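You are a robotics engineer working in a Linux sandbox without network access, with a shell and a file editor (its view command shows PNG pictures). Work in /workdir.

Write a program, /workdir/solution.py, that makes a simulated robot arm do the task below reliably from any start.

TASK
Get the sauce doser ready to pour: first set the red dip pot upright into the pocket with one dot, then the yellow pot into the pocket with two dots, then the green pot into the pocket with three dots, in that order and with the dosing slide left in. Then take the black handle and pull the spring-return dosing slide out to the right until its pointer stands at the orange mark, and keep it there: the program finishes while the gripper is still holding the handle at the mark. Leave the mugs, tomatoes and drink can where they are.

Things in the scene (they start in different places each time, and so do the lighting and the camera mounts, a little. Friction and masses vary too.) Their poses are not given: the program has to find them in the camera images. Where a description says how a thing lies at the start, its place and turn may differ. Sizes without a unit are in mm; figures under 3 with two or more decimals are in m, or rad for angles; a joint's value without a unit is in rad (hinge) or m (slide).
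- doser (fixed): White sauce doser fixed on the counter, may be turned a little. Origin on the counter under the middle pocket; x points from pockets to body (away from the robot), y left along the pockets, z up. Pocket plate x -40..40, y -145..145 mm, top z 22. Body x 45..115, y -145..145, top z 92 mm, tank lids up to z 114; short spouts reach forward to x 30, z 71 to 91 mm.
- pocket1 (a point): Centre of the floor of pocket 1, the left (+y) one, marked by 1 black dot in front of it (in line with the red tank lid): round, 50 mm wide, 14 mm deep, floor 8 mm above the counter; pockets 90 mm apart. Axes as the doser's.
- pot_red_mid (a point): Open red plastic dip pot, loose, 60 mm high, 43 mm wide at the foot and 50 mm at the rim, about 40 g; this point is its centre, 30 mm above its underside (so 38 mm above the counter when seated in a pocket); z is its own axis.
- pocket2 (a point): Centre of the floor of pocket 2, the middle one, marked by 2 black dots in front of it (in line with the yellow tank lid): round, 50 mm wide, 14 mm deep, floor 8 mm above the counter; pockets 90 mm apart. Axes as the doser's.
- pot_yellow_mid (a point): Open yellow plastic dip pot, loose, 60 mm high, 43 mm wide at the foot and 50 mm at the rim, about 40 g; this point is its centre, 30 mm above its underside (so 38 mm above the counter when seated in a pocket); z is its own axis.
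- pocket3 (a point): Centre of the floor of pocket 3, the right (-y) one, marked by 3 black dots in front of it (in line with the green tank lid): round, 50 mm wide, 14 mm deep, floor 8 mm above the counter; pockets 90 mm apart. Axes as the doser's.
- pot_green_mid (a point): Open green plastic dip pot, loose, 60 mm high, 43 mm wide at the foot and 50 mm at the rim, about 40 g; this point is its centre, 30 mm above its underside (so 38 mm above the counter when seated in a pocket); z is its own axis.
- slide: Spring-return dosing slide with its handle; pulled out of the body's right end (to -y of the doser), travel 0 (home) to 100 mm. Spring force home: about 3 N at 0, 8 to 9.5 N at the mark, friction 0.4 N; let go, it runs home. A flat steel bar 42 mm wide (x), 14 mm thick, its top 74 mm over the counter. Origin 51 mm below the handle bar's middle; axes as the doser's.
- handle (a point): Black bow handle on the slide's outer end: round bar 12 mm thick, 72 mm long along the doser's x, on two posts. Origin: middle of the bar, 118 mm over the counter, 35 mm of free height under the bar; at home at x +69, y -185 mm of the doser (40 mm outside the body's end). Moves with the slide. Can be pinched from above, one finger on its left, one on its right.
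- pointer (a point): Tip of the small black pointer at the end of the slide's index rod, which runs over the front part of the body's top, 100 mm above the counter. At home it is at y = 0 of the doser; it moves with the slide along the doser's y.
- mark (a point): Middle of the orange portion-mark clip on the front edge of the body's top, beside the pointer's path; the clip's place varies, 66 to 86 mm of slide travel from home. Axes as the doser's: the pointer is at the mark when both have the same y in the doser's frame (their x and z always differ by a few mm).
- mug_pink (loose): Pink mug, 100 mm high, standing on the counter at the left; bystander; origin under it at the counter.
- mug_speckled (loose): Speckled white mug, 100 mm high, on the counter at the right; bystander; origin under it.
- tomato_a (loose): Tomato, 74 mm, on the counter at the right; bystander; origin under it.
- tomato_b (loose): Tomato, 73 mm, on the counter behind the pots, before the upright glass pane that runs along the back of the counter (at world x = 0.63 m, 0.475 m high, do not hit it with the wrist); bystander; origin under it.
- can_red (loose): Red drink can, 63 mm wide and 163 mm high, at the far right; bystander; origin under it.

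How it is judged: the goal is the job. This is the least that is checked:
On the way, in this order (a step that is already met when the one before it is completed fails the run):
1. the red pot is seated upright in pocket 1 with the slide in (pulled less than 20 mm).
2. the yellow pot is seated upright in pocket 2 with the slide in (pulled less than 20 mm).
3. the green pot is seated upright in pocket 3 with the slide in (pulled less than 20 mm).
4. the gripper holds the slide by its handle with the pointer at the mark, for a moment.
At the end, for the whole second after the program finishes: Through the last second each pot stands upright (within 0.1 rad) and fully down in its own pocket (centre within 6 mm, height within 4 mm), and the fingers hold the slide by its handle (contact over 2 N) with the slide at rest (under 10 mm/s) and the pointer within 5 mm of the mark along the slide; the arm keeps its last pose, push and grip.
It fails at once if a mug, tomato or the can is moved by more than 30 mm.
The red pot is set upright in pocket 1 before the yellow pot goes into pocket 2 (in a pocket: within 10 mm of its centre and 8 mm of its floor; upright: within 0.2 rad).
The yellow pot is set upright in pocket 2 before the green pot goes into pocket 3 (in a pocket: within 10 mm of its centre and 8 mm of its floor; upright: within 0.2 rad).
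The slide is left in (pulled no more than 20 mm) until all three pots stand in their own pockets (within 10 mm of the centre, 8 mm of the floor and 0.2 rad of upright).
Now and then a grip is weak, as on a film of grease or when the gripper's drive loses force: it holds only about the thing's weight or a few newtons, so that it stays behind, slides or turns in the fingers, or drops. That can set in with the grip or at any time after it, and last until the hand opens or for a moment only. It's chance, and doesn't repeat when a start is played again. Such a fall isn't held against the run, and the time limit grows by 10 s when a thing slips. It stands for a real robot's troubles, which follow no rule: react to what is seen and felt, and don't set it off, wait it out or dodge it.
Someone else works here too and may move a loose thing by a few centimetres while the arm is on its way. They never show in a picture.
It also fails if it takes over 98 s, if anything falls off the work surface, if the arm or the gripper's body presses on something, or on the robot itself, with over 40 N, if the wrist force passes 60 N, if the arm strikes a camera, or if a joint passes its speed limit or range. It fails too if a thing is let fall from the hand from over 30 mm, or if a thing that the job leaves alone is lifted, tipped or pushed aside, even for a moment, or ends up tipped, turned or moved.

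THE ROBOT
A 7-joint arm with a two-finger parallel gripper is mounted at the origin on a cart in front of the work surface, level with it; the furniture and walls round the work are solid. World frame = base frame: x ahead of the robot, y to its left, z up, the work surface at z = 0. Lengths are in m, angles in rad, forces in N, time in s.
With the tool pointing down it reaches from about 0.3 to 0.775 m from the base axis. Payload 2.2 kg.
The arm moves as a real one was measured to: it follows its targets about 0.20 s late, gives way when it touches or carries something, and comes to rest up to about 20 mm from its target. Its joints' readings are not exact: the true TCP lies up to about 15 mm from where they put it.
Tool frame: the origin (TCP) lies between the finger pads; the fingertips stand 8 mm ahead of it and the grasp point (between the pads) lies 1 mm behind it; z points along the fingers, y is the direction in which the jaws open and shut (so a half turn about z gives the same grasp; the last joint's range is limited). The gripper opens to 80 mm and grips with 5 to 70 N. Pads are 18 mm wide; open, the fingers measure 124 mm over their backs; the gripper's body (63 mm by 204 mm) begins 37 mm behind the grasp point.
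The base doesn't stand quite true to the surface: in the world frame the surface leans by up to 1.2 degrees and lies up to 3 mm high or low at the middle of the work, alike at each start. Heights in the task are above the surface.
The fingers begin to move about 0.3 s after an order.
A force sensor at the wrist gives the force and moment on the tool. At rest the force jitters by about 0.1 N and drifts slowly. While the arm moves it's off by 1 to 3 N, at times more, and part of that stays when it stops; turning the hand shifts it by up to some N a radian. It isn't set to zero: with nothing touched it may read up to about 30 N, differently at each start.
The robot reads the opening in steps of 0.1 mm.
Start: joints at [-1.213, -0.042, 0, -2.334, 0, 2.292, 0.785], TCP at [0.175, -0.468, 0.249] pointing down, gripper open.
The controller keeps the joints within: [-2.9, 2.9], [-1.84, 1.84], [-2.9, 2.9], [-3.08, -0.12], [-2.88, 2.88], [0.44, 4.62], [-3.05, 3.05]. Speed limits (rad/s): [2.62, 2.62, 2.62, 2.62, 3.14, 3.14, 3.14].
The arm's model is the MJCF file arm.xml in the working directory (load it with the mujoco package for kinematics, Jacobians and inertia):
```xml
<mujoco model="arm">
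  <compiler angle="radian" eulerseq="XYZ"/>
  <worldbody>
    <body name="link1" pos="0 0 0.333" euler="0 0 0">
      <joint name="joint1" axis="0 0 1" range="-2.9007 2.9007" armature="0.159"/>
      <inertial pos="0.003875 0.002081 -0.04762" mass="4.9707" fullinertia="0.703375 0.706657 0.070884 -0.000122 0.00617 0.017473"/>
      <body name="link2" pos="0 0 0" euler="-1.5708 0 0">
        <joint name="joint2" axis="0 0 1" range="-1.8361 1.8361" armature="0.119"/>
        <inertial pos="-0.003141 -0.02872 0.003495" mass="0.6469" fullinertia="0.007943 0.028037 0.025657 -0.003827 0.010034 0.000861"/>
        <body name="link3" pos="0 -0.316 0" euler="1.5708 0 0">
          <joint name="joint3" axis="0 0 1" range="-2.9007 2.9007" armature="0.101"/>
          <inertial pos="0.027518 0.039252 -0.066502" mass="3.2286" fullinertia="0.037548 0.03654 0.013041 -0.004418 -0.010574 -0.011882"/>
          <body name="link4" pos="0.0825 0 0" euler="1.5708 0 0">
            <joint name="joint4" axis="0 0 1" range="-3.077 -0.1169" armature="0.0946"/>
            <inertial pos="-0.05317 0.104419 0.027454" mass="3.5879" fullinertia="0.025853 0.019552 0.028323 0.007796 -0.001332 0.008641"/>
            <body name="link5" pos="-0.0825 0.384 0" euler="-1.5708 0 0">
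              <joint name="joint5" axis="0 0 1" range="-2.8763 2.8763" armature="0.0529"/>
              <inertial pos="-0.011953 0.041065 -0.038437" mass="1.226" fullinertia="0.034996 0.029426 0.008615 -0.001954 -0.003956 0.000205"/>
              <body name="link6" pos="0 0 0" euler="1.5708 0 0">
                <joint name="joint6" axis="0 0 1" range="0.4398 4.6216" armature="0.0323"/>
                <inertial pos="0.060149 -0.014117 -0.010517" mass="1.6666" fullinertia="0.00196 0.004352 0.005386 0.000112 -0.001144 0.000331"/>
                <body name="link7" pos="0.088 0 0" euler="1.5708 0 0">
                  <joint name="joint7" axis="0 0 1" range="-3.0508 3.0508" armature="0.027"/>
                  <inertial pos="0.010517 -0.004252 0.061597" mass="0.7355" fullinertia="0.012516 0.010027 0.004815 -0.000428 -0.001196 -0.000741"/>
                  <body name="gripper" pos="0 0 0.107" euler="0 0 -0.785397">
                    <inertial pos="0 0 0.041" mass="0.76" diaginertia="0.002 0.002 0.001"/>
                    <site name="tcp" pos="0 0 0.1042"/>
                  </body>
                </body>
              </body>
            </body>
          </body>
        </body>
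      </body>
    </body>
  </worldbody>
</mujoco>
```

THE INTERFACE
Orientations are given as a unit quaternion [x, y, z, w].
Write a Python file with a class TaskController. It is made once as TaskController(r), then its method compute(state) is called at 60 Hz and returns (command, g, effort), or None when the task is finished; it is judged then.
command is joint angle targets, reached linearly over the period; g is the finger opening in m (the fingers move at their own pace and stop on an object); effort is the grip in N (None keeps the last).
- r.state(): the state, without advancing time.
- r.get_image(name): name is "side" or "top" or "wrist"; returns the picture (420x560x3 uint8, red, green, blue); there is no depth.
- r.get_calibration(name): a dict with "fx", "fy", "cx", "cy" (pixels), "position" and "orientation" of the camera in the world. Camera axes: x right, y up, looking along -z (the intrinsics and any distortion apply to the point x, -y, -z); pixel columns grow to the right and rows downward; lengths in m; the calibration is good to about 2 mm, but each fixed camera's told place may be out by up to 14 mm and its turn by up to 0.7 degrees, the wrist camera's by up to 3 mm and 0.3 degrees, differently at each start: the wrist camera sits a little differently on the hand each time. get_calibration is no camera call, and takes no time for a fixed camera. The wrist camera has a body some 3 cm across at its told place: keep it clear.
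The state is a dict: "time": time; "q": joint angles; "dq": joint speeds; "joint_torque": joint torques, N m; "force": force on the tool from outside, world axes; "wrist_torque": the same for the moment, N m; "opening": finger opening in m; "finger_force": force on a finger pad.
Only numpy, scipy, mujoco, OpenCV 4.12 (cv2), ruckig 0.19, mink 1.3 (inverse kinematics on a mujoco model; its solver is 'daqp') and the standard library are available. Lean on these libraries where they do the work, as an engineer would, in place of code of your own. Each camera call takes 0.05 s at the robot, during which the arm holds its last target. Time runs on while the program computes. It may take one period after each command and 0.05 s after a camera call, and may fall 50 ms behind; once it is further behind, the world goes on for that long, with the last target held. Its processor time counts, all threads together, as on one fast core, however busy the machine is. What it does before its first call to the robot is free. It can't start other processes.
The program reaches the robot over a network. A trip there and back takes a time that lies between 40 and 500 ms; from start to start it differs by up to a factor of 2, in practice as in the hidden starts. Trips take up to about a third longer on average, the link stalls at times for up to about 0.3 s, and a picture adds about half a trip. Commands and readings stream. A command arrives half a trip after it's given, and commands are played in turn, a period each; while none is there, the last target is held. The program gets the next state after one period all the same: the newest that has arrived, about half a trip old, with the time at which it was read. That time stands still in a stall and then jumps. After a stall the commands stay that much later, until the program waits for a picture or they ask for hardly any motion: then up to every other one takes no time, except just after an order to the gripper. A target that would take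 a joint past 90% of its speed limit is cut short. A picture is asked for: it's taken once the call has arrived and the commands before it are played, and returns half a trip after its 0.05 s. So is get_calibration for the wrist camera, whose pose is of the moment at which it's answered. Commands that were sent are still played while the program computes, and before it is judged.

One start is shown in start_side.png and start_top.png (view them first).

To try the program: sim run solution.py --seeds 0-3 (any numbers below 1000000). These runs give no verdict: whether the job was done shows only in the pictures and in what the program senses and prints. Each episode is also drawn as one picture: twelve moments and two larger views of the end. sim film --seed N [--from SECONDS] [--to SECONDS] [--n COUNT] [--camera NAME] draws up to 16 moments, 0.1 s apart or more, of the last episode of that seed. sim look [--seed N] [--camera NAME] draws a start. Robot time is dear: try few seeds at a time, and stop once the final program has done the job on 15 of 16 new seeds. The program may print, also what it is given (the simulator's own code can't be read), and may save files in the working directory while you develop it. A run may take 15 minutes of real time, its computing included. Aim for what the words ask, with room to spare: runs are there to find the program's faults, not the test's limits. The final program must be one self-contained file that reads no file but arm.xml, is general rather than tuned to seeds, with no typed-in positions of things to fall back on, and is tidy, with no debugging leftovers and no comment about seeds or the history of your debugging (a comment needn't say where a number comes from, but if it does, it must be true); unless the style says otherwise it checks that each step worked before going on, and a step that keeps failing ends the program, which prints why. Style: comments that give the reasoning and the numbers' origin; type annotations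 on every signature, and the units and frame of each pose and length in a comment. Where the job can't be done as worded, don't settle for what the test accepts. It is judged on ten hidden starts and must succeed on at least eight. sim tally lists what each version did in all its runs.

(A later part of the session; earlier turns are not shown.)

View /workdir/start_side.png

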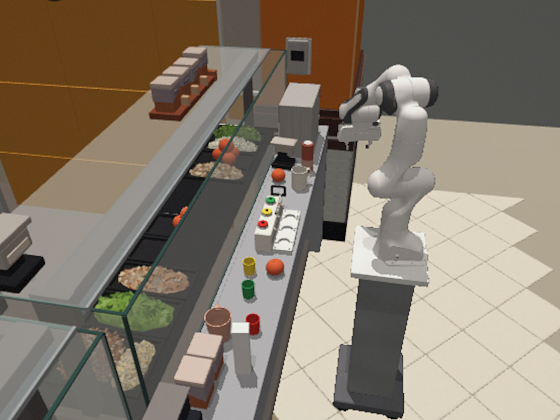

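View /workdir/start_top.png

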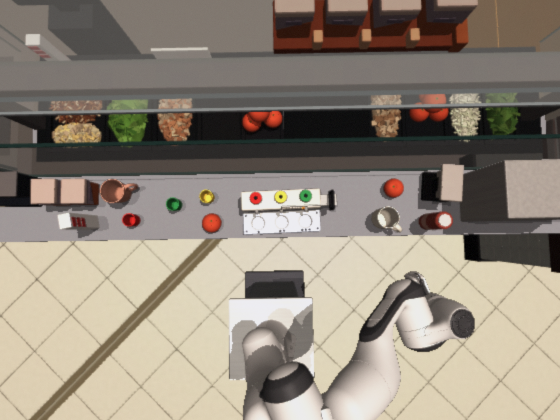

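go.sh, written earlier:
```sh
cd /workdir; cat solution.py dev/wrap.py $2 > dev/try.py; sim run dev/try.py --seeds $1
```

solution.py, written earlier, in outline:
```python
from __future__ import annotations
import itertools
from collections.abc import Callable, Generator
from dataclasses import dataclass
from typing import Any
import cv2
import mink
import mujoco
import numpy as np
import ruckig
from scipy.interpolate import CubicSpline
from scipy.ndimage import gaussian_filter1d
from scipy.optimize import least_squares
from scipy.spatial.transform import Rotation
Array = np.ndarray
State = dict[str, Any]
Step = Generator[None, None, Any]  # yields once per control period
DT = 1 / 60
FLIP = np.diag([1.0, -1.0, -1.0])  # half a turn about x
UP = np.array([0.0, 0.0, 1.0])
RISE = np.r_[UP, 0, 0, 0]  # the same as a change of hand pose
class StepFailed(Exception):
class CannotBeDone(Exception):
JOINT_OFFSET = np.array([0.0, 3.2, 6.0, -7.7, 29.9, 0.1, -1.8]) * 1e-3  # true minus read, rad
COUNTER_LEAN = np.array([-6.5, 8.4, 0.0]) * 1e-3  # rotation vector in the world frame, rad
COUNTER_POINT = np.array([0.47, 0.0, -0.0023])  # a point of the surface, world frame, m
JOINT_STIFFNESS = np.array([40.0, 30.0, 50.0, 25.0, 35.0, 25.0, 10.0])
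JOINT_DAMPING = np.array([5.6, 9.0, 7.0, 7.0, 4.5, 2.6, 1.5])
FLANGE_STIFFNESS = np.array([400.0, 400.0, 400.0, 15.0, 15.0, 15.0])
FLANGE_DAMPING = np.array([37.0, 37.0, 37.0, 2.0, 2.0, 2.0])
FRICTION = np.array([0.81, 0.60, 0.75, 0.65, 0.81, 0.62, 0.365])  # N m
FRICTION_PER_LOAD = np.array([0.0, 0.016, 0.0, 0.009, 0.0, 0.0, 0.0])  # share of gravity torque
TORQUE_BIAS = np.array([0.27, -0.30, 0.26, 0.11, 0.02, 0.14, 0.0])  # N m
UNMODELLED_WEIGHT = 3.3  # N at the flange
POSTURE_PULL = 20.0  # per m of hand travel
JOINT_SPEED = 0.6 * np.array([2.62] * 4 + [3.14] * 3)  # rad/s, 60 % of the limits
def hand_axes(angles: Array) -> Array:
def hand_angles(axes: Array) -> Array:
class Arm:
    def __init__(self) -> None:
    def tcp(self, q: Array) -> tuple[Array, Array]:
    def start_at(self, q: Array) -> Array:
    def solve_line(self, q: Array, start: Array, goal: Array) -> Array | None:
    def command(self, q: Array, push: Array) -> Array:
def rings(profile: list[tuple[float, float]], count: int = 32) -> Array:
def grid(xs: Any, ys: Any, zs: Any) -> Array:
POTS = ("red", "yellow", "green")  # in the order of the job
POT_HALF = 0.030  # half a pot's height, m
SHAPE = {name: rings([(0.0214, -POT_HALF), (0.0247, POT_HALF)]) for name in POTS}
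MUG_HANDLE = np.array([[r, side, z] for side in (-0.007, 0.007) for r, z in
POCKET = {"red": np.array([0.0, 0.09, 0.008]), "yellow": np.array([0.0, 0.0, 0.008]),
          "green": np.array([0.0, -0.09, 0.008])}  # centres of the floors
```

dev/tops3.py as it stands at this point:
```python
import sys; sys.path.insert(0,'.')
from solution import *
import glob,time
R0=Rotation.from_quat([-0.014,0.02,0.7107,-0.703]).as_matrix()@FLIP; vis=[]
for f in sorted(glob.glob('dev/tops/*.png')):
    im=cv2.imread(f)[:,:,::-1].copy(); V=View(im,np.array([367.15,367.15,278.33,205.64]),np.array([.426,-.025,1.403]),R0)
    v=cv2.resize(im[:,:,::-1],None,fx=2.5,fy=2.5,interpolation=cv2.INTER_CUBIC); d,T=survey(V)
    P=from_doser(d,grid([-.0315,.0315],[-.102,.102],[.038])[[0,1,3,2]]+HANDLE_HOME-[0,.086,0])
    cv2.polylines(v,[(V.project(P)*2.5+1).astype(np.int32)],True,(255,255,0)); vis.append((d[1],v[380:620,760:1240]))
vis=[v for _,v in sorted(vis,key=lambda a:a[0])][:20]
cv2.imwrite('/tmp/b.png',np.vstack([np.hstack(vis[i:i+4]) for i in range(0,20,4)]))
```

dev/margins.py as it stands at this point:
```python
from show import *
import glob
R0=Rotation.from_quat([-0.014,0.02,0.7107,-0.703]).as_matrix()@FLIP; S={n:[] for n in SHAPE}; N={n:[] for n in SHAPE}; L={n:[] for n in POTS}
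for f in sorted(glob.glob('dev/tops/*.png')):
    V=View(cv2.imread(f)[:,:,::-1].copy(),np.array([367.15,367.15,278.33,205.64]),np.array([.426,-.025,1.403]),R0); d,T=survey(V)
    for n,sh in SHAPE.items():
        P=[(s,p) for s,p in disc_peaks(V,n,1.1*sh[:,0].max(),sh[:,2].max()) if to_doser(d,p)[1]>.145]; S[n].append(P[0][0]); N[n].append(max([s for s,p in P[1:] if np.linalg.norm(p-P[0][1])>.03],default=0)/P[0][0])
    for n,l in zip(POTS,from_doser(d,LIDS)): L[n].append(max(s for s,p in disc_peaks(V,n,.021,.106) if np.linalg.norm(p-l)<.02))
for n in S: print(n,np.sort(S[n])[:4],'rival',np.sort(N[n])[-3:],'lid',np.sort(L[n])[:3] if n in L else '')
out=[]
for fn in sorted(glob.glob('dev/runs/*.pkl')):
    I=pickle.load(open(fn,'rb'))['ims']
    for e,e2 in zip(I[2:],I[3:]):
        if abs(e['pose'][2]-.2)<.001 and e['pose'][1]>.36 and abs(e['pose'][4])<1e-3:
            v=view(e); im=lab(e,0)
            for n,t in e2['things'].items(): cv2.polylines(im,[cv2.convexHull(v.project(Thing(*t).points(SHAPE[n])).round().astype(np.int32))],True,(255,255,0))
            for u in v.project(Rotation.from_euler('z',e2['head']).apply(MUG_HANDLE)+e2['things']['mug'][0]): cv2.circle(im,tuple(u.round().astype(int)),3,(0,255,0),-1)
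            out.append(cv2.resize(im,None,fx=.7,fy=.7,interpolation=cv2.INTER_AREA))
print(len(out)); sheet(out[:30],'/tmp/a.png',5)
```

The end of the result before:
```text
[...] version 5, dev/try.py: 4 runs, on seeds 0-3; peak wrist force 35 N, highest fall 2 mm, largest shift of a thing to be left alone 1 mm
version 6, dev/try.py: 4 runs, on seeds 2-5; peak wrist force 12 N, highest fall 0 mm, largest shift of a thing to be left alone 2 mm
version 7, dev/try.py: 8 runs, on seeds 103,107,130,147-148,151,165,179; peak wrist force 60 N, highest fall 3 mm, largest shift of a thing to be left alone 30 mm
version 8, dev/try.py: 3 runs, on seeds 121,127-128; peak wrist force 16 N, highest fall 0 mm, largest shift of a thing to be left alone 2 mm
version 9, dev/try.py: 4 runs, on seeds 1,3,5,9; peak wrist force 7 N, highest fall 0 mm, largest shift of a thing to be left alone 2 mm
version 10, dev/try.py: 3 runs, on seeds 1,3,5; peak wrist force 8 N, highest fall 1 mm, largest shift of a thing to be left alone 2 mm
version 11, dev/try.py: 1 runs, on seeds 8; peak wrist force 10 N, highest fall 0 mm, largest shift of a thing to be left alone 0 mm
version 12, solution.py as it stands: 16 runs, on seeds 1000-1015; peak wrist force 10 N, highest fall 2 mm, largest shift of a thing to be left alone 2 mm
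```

```bash
cd /workdir && cat > dev/blocked.py <<'E'
import sys,pickle,cv2,numpy as np
sys.path.insert(0,'.')
import solution as S
# a logged view from the same doser-relative hand pose gives the camera; the plate's spots refine it
from scipy.optimize import least_squares
from scipy.spatial.transform import Rotation as R
d=pickle.load(open('dev/runs/223.pkl','rb'))
m=min(d['ims'],key=lambda m:np.linalg.norm(S.to_doser(m['doser'],m['pose'][:3])-S.HANDLE_HOME-[0,0,.032]))
Rz=R.from_euler('z',-m['doser'][3]).as_matrix()
pos,axes=S.to_doser(m['doser'],m['pos']),Rz@m['axes']
for f,travel in(('pics/film_45_1009.png',.0738),('pics/film_51_1014.png',.0813)):
    im=cv2.resize(cv2.imread(f)[675:1125,:600,::-1],(560,420),interpolation=cv2.INTER_AREA)
    v=S.View(im,m['lens'],pos,axes); sp=v.dark_spots(); pr=v.project(S.SPOTS)
    D=np.linalg.norm(pr[:,None]-sp[None],axis=2); ok=D.min(1)<11
    mk=lambda x:S.View(im,m['lens'],pos+x[:3],R.from_rotvec(x[3:]).as_matrix()@axes)
    r=least_squares(lambda x:np.r_[(mk(x).project(S.SPOTS[ok])-sp[D.argmin(1)[ok]]).ravel(),.4*x/[.003,.003,.003,.005,.005,.005]],np.zeros(6))
    v=mk(r.x)
    for o in v.outlines(S.WRIST_COLOUR['tomato'],1500):
        t,sh=S.fit_standing(v,'tomato',v.sharpen(o),v.at_height(S.centroid(o),.03)); x,y,_=t.centre
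        print(f,'spots',ok.sum(),'share %.2f'%sh,'centre mm',(t.centre*1e3).round(1),'beside bar edge %.1f'%((abs(x-.069)-.021)*1e3),'bar end passes its centre by %.1f'%(-(S.SLIDE_END-travel-y)*1e3))
E
python dev/blocked.py; awk 'length>100' solution.py | wc -l; python -m pyflakes solution.py 2>&1 | head; grep -niE "seed|debug|todo|pickle|open\(" solution.py
```

```bash
cd /workdir && python - <<'E'
import cv2,glob,numpy as np
ims=[]
for s in range(1000,1016):
    f=glob.glob(f'pics/film_*_{s}.png')[0]; im=cv2.imread(f)
    a=cv2.resize(im[850:950,700:1120],None,fx=1.6,fy=1.6,interpolation=cv2.INTER_CUBIC)
    w=cv2.resize(im[675:1125,:600],(213,160),interpolation=cv2.INTER_AREA)
    t=np.hstack([a,w]); cv2.putText(t,str(s),(4,16),0,.55,(0,255,255),2); ims.append(t)
cv2.imwrite('/tmp/ends.png',np.vstack([np.hstack(ims[i:i+2]) for i in range(0,16,2)]))
E
```

```text
pics/film_45_1009.png spots 5 share 0.93 centre mm [ 100.1 -249.2   31.9] beside bar edge 10.1 bar end passes its centre by 29.6
pics/film_51_1014.png spots 4 share 0.81 centre mm [  48.  -240.4   31.9] beside bar edge -0.0 bar end passes its centre by 45.9
0
1001:    def stand_in_open(self, name: str, held: Thing) -> Step:
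1038:            yield from self.stand_in_open(name, held)
```

View /tmp/ends.png

```bash
cd /workdir && cat > dev/noref.py <<'E'

_B2=TaskController
class TaskController(_B2):
    def check_slide_path(s,view,travel): s.tell(view)
    def tell(s,view):
        for o in view.outlines(WRIST_COLOUR['tomato'],1500):
            t,sh=fit_standing(view,'tomato',view.sharpen(o),view.at_height(centroid(o),.03))
            print('   tomato',(to_doser(s.doser,t.centre)*1e3).round(1),'share %.2f'%sh)
    def pull_slide(s,travel):
        try: yield from super().pull_slide(travel)
        except CannotBeDone as e: print('  ',e)
        else:
            yield from s.slide_to(0.0,travel); yield from s.fingers(0.04,HANDLE_GRIP)
        s.push=np.zeros(3)
        yield from s.travel(s.doser_pose(HANDLE_HOME+0.032*UP))
        s.tell((yield from s.look(FINE_DOUBT)))
E
bash dev/go.sh 1009 dev/noref.py | grep -v "is seated"; sim tally | tail -1
```

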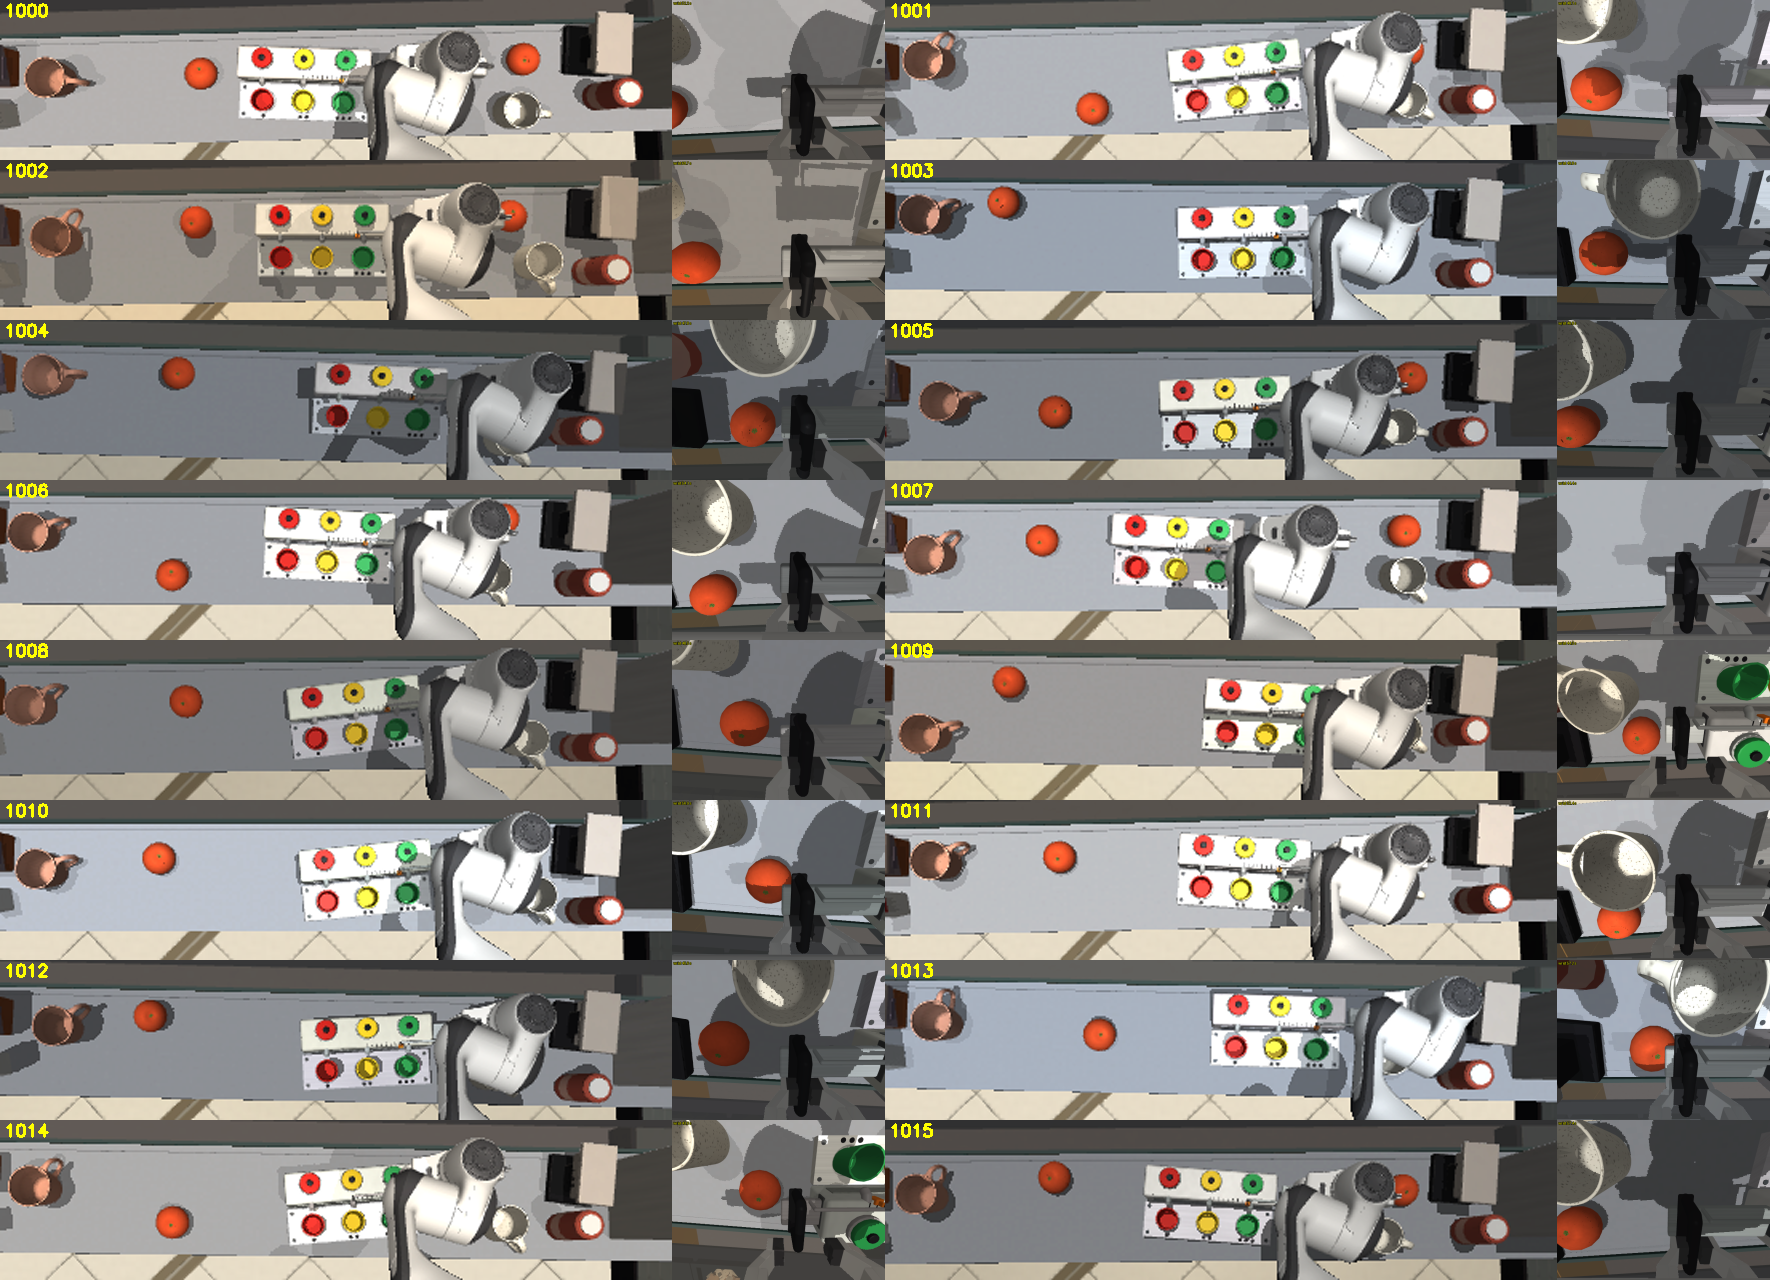

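```text
seed 1009: ran (51.72 s, 0.5 s of it while the program computed)
  peaks (forces smoothed over 0.04 s; joint_speed as a share of its limit): {'wrist_N': 9.79, 'joint_speed': 0.6}; upsets: ['pot_red was moved 32 mm at 5.2 s']
  printed:
    id 10159 delay 0.2
      9.6 s  red pot gripped with 39 mm of room
     20.7 s  yellow pot gripped with 16 mm of room
     33.1 s  green pot gripped with 30 mm of room
     41.0 s  mark at 73.9 mm of travel
       tomato [ 100.3 -249.6   31.9] share 0.93
     46.2 s  slide +2.4 mm short of the mark, pulling 9.1 N
     46.9 s  slide +0.4 mm short of the mark, pulling 9.6 N
     46.9 s  done: holding the slide at the mark
       tomato [ 100.4 -249.5   31.9] share 0.91
seed 1009 drawn, picture: /workdir/pics/film_52_1009.png
1 run
version 13, dev/try.py: 1 runs, on seeds 1009; peak wrist force 10 N, highest fall 0 mm, largest shift of a thing to be left alone 11 mm
```

```bash
cd /workdir && sim film --seed 1009 --from 43.8 --to 50 --n 16 --camera wrist; python - <<'E'
import pickle,numpy as np,sys
sys.path.insert(0,'.')
import solution as S
d=pickle.load(open('dev/runs/10159.pkl','rb'))
for m in d['ims'][-5:]:
    v=S.View(m['im'],m['lens'],m['pos'],m['axes'])
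    for o in v.outlines(S.WRIST_COLOUR['tomato'],1500):
        t,sh=S.fit_standing(v,'tomato',v.sharpen(o),v.at_height(S.centroid(o),.03))
        print(round(m['st']['time'],1),(S.to_doser(m['doser'],t.centre)*1e3).round(1),round(sh,2))
dz=d['ims'][-1]['doser']
for st,c,p,t,g in d['log'][::8]:
    if 43.5<st['time']<47: print(round(st['time'],2),round((S.HANDLE_HOME-S.to_doser(dz,t))[1]*1e3,1),st['force'].round(1))
E
```

```text
picture: /workdir/pics/part_6_1009.png
41.0 [ 100.3 -248.9   31.9] 0.57
42.4 [ 100.3 -249.6   31.9] 0.93
46.2 [  32.  -432.5   31.9] 0.25
46.9 [  32.  -432.3   31.9] 0.24
50.3 [ 100.4 -249.5   31.9] 0.91
43.57 -1.3 [  8.6 -14.3  15.9]
43.71 -1.3 [  8.5 -14.5  16.1]
43.84 -1.3 [  8.6 -14.4  16.1]
43.98 -1.3 [  8.7 -14.5  16.1]
44.1 -1.3 [  8.7 -14.7  15.9]
44.24 0.1 [  2.5 -11.2  20.7]
44.38 0.0 [  3.3 -11.3  20.5]
44.51 1.1 [  7.9 -10.2  16.1]
44.63 5.8 [ 8.  -9.9 16.3]
44.77 13.2 [ 8.7 -9.6 15.5]
44.9 19.8 [ 8.2 -8.8 16.2]
45.04 27.0 [ 8.5 -8.6 16.1]
45.17 33.7 [ 8.  -8.3 16.4]
45.3 40.1 [ 8.8 -7.6 15.9]
45.42 46.4 [ 8.4 -7.2 15.7]
45.58 54.0 [ 8.6 -6.5 16.3]
45.7 60.3 [ 9.1 -5.2 16.3]
45.84 67.0 [ 8.1 -4.8 16.2]
45.98 71.2 [ 8.9 -5.7 16. ]
46.29 71.5 [ 8.4 -5.  16.1]
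46.45 71.6 [ 8.6 -4.5 16.1]
46.56 73.1 [ 8.4 -5.1 16.2]
46.91 73.5 [ 8.6 -4.8 16.2]
```

View /workdir/pics/part_6_1009.png

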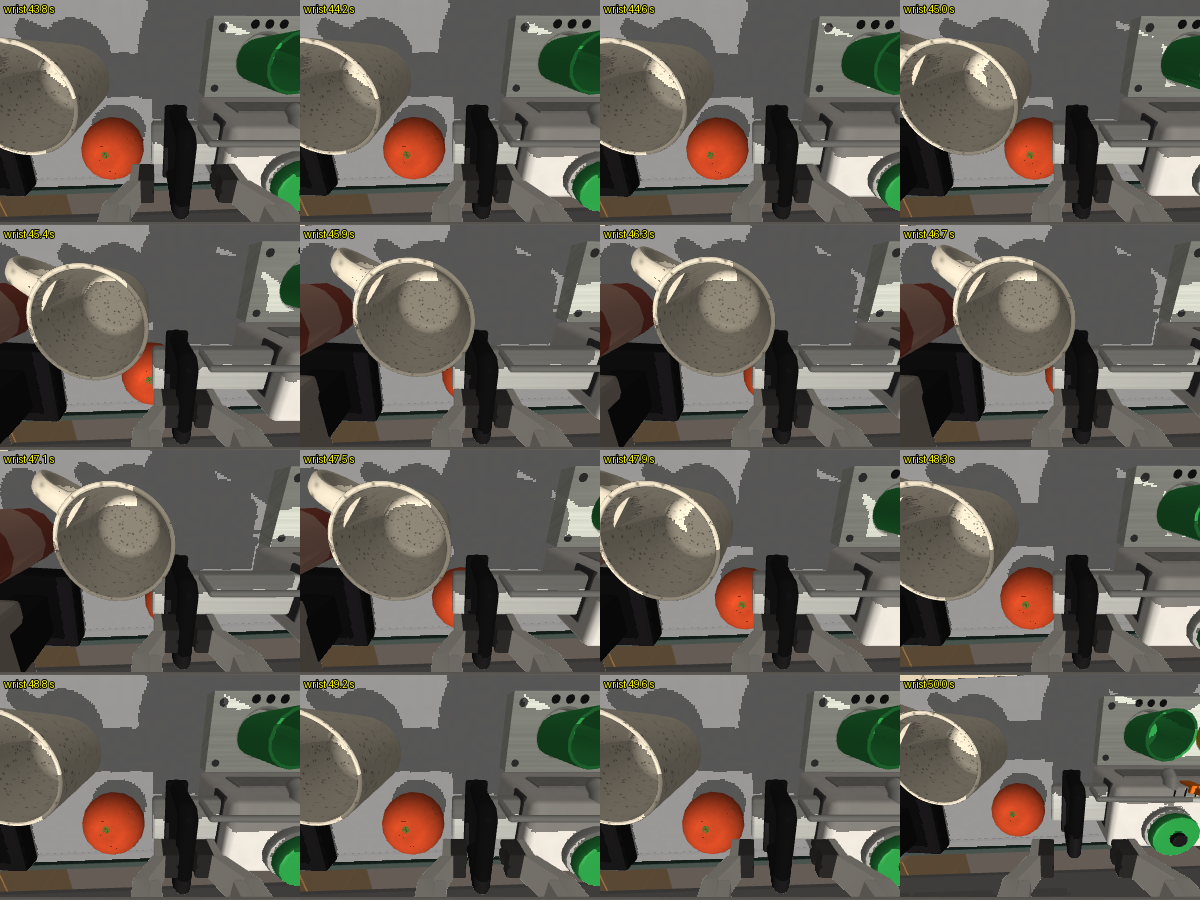

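```bash
cd /workdir && python - <<'E'
import pickle,numpy as np,sys,cv2
sys.path.insert(0,'.')
import solution as S
d=pickle.load(open('dev/runs/10159.pkl','rb'))
ims=d['ims']; out=[]
for m in (ims[-4],ims[-2],ims[-1]):
    v=S.View(m['im'],m['lens'],m['pos'],m['axes'])
    t=S.standing('tomato',S.from_doser(m['doser'],np.array([.1003,-.2496,0])))
    im=cv2.resize(m['im'][...,::-1],None,fx=2,fy=2,interpolation=cv2.INTER_CUBIC)
    cv2.polylines(im,[cv2.convexHull((v.project(t.points(S.SHAPE['tomato']))*2+.5).round().astype(np.int32))],True,(255,255,0),1)
    out.append(im[100:700,150:750])
cv2.imwrite('/tmp/o.png',np.hstack(out))
E
```

View /tmp/o.png

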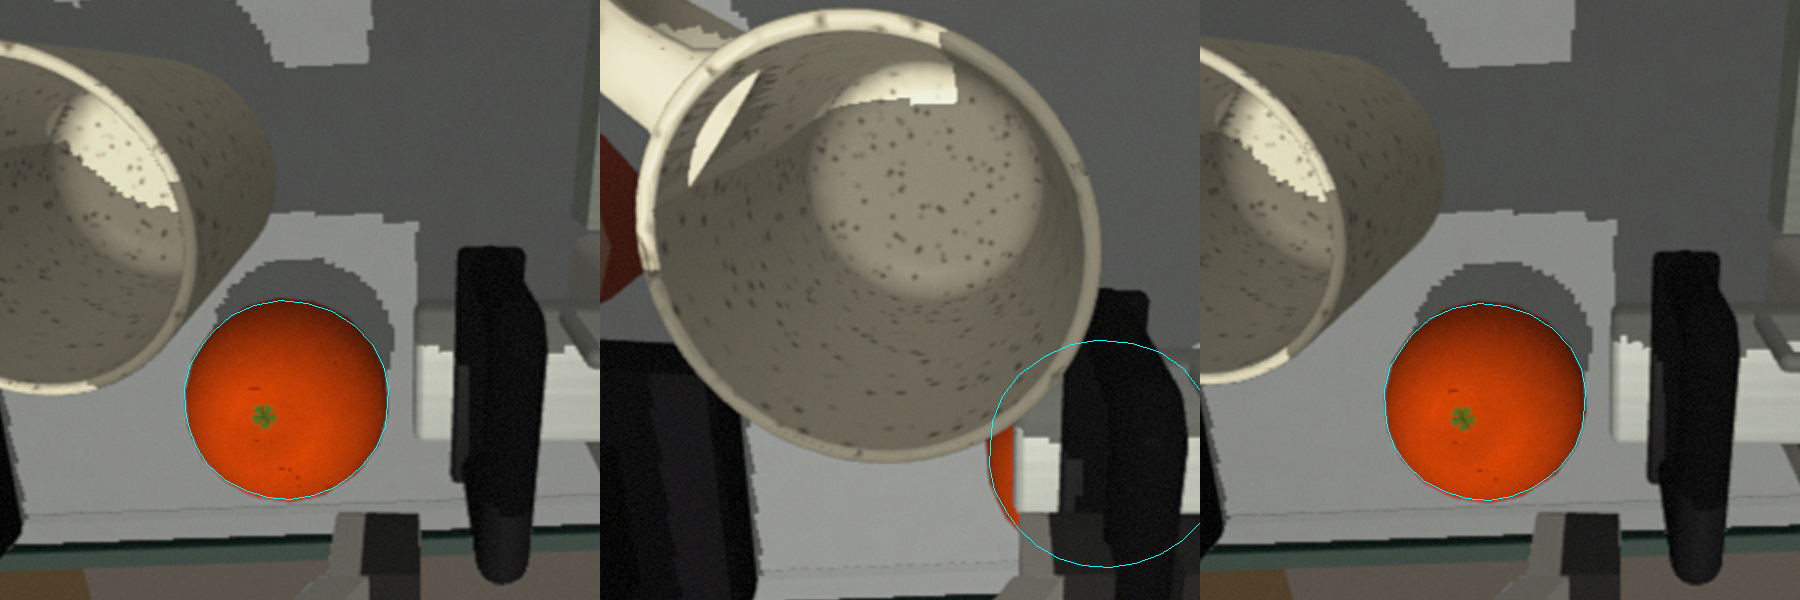

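```bash
cd /workdir && ls dev/tops | head -3; ls dev/tops | wc -l; cat dev/tom2.py | head -40; python - <<'E'
import cv2,glob,numpy as np
fs=sorted(glob.glob('dev/tops/*.png'))
print(cv2.imread(fs[0]).shape)
T=[]
for f in fs[:80]:
    im=cv2.imread(f); s=im.shape[1]/560
    t=cv2.resize(im[int(170*s):int(255*s),int(290*s):int(480*s)],(228,102),interpolation=cv2.INTER_CUBIC); cv2.putText(t,f[-7:-4],(2,12),0,.4,(0,255,255),1); T.append(t)
cv2.imwrite('/tmp/r.png',np.vstack([np.hstack(T[i:i+8]) for i in range(0,80,8)]))
E
```

View /tmp/r.png

```text
100.png
101.png
102.png
80
from show import *
out=[]
for i in sys.argv[1:]:
    D=load(i); E=[e for e in D['ims'] if to_doser(e['doser'],e['tcp'][0])[1]<-.18]
    for e in E:
        v=view(e)
        for o in v.outlines(WRIST_COLOUR['tomato'],1500):
            t,sh=fit_standing(v,'tomato',v.sharpen(o),v.at_height(centroid(o),.03)); print(i,e['st']['time'],to_doser(e['doser'],t.centre)*1000,round(sh,2),'end',to_doser(e['doser'],e['tcp'][0])[1]*1000-20)
    out+=[lab(E[0],0),lab(E[-1],1)]
    if i=='4629':
        for l in [l for l in D['log'] if l[0]['time']>E[0]['st']['time']+1.8][:150:6]: print('   ',l[0]['time'],round(to_doser(e['doser'],l[3])[1]*1000-20,1),l[0]['force']-E[0]['st']['force'])
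sheet(out,'/tmp/a.png',2)
(420, 560, 3)
```

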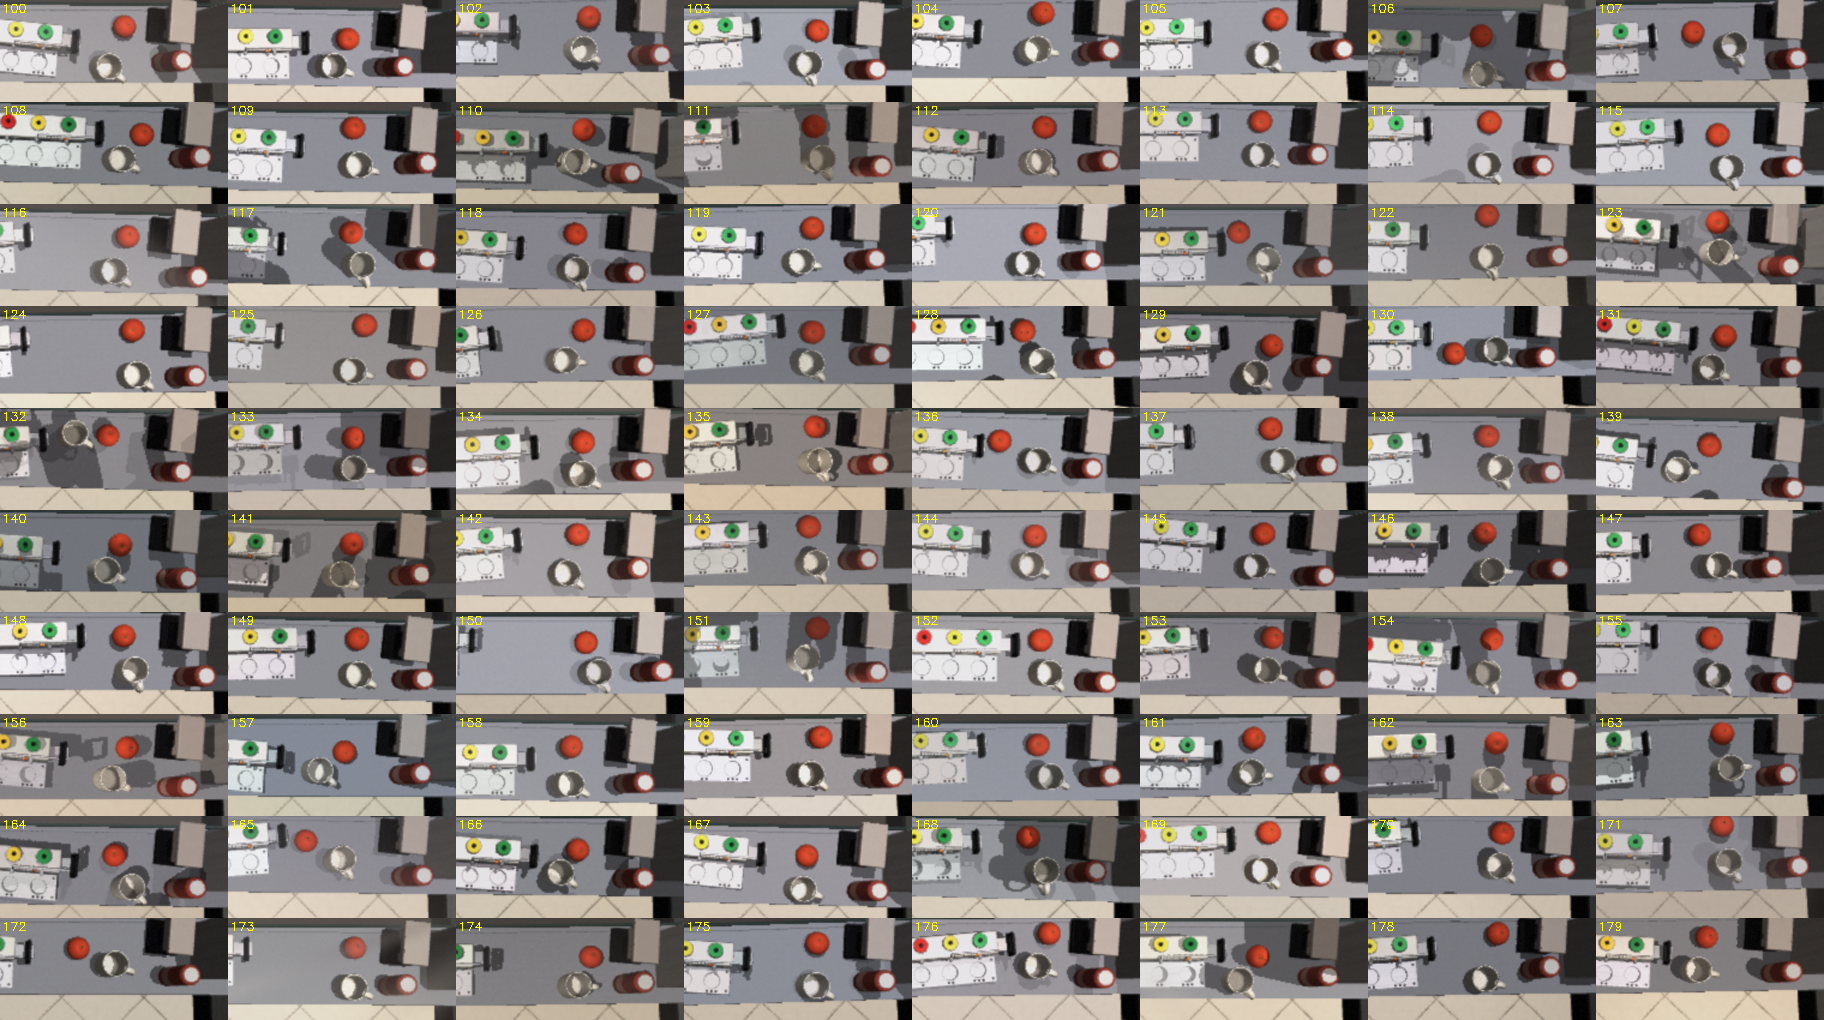

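```bash
cd /workdir && cat > dev/rim.py <<'E'
import pickle,numpy as np,sys,cv2,glob,time
sys.path.insert(0,'.')
from solution import *
def find_rim(view,doser,R=44.5,Z=.1):
    corner,size=np.array([-0.11,-0.42,Z]),(310,260)
    cells=grid([0,size[0]],[0,size[1]],[0])
    H=cv2.getPerspectiveTransform(view.project(from_doser(doser,corner+cells/1000)).astype(np.float32),cells[:,:2].astype(np.float32))
    g=cv2.warpPerspective(np.log(view.image.mean(axis=2,dtype=np.float32)+10),H,size,borderMode=cv2.BORDER_REPLICATE)
    s=cv2.Sobel(g,-1,1,0)+1j*cv2.Sobel(g,-1,0,1)
    e=s**2/(np.abs(s)**2+0.3**2)
    v,u=np.mgrid[-50:51,-50:51]; ring=(np.abs(np.hypot(u,v)-R)<.75)*np.exp(2j*np.arctan2(v,u)); ring/=np.abs(ring).sum()
    sc=cv2.filter2D(e.real.astype(np.float32),-1,ring.real,borderType=cv2.BORDER_CONSTANT)+cv2.filter2D(e.imag.astype(np.float32),-1,ring.imag,borderType=cv2.BORDER_CONSTANT)
    _,b,_,at=cv2.minMaxLoc(sc)
    return b,corner+np.r_[at,0]/1000,g
if __name__=='__main__':
  out=[]
  for f in sorted(glob.glob('dev/runs/*.pkl')):
    d=pickle.load(open(f,'rb'))
    for m in d['ims']:
        p=to_doser(m['doser'],m['pose'][:3])
        if p[1]>-.18 or (p[2]<.14 and '10159' not in f): continue
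        v=View(m['im'],m['lens'],m['pos'],m['axes'])
        t=time.time(); b,c,g=find_rim(v,m['doser']); t=time.time()-t
        print(f,p.round(3),'%.2f'%b,(c*1e3).round(),'%.3f s'%t,[(R,round(find_rim(v,m['doser'],R)[0],2)) for R in (41,42,43,44,45,46,47,48,49)] if b>.3 else '')
        im=m['im'][...,::-1].copy(); cv2.polylines(im,[v.project(from_doser(m['doser'],rings([(.0445,0)])+c)).round().astype(np.int32)],True,(255,255,0),1); cv2.putText(im,f[9:-4]+' %.2f'%b,(300,30),0,.8,(0,255,255),2); out.append(cv2.resize(im,(420,315),interpolation=cv2.INTER_AREA))
  out+=[out[0]*0]*(-len(out)%4)
  cv2.imwrite('/tmp/m.png',np.vstack([np.hstack(out[i:i+4]) for i in range(0,len(out),4)]))
E
python dev/rim.py
```

View /tmp/m.png

```text
dev/runs/10159.pkl [ 0.069 -0.185  0.15 ] 0.36 [  63. -217.  100.] 0.081 s [(41, 0.41), (42, 0.33), (43, 0.34), (44, 0.35), (45, 0.34), (46, 0.29), (47, 0.31), (48, 0.3), (49, 0.26)]
dev/runs/10159.pkl [ 0.069 -0.259  0.118] 0.26 [  28. -299.  100.] 0.074 s 
dev/runs/10159.pkl [ 0.069 -0.261  0.118] 0.26 [  88. -411.  100.] 0.068 s 
dev/runs/10159.pkl [ 0.069 -0.185  0.15 ] 0.28 [  61. -217.  100.] 0.064 s 
dev/runs/10560.pkl [ 0.069 -0.185  0.15 ] 0.26 [  42. -298.  100.] 0.062 s 
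dev/runs/16357.pkl [ 0.069 -0.185  0.15 ] 0.26 [  74. -384.  100.] 0.064 s 
dev/runs/18766.pkl [ 0.069 -0.185  0.15 ] 0.35 [  17. -275.  100.] 0.048 s [(41, 0.41), (42, 0.36), (43, 0.35), (44, 0.33), (45, 0.36), (46, 0.36), (47, 0.31), (48, 0.27), (49, 0.25)]
dev/runs/1912.pkl [ 0.069 -0.185  0.149] 0.32 [   2. -342.  100.] 0.064 s [(41, 0.47), (42, 0.39), (43, 0.36), (44, 0.33), (45, 0.31), (46, 0.27), (47, 0.26), (48, 0.26), (49, 0.23)]
dev/runs/223.pkl [ 0.069 -0.185  0.15 ] 0.23 [ 137. -260.  100.] 0.048 s 
dev/runs/2364.pkl [ 0.069 -0.185  0.15 ] 0.25 [  60. -217.  100.] 0.046 s 
dev/runs/3372.pkl [ 0.069 -0.185  0.15 ] 0.30 [ -51. -337.  100.] 0.075 s [(41, 0.31), (42, 0.31), (43, 0.32), (44, 0.31), (45, 0.3), (46, 0.3), (47, 0.29), (48, 0.3), (49, 0.29)]
dev/runs/4629.pkl [ 0.069 -0.185  0.15 ] 0.32 [  59. -283.  100.] 0.087 s [(41, 0.33), (42, 0.33), (43, 0.33), (44, 0.31), (45, 0.33), (46, 0.33), (47, 0.32), (48, 0.34), (49, 0.32)]
dev/runs/537.pkl [ 0.069 -0.185  0.15 ] 0.31 [  64. -369.  100.] 0.070 s [(41, 0.27), (42, 0.27), (43, 0.3), (44, 0.33), (45, 0.32), (46, 0.33), (47, 0.29), (48, 0.29), (49, 0.3)]
dev/runs/6565.pkl [ 0.069 -0.185  0.15 ] 0.32 [  30. -277.  100.] 0.081 s [(41, 0.34), (42, 0.34), (43, 0.34), (44, 0.32), (45, 0.3), (46, 0.27), (47, 0.27), (48, 0.25), (49, 0.24)]
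dev/runs/711.pkl [ 0.069 -0.185  0.15 ] 0.32 [  56. -265.  100.] 0.065 s [(41, 0.31), (42, 0.33), (43, 0.31), (44, 0.3), (45, 0.33), (46, 0.26), (47, 0.28), (48, 0.27), (49, 0.26)]
dev/runs/8086.pkl [ 0.069 -0.185  0.15 ] 0.31 [  17. -331.  100.] 0.060 s [(41, 0.46), (42, 0.42), (43, 0.36), (44, 0.34), (45, 0.31), (46, 0.28), (47, 0.27), (48, 0.26), (49, 0.28)]
dev/runs/890.pkl [ 0.069 -0.185  0.15 ] 0.24 [ 139. -259.  100.] 0.062 s
```

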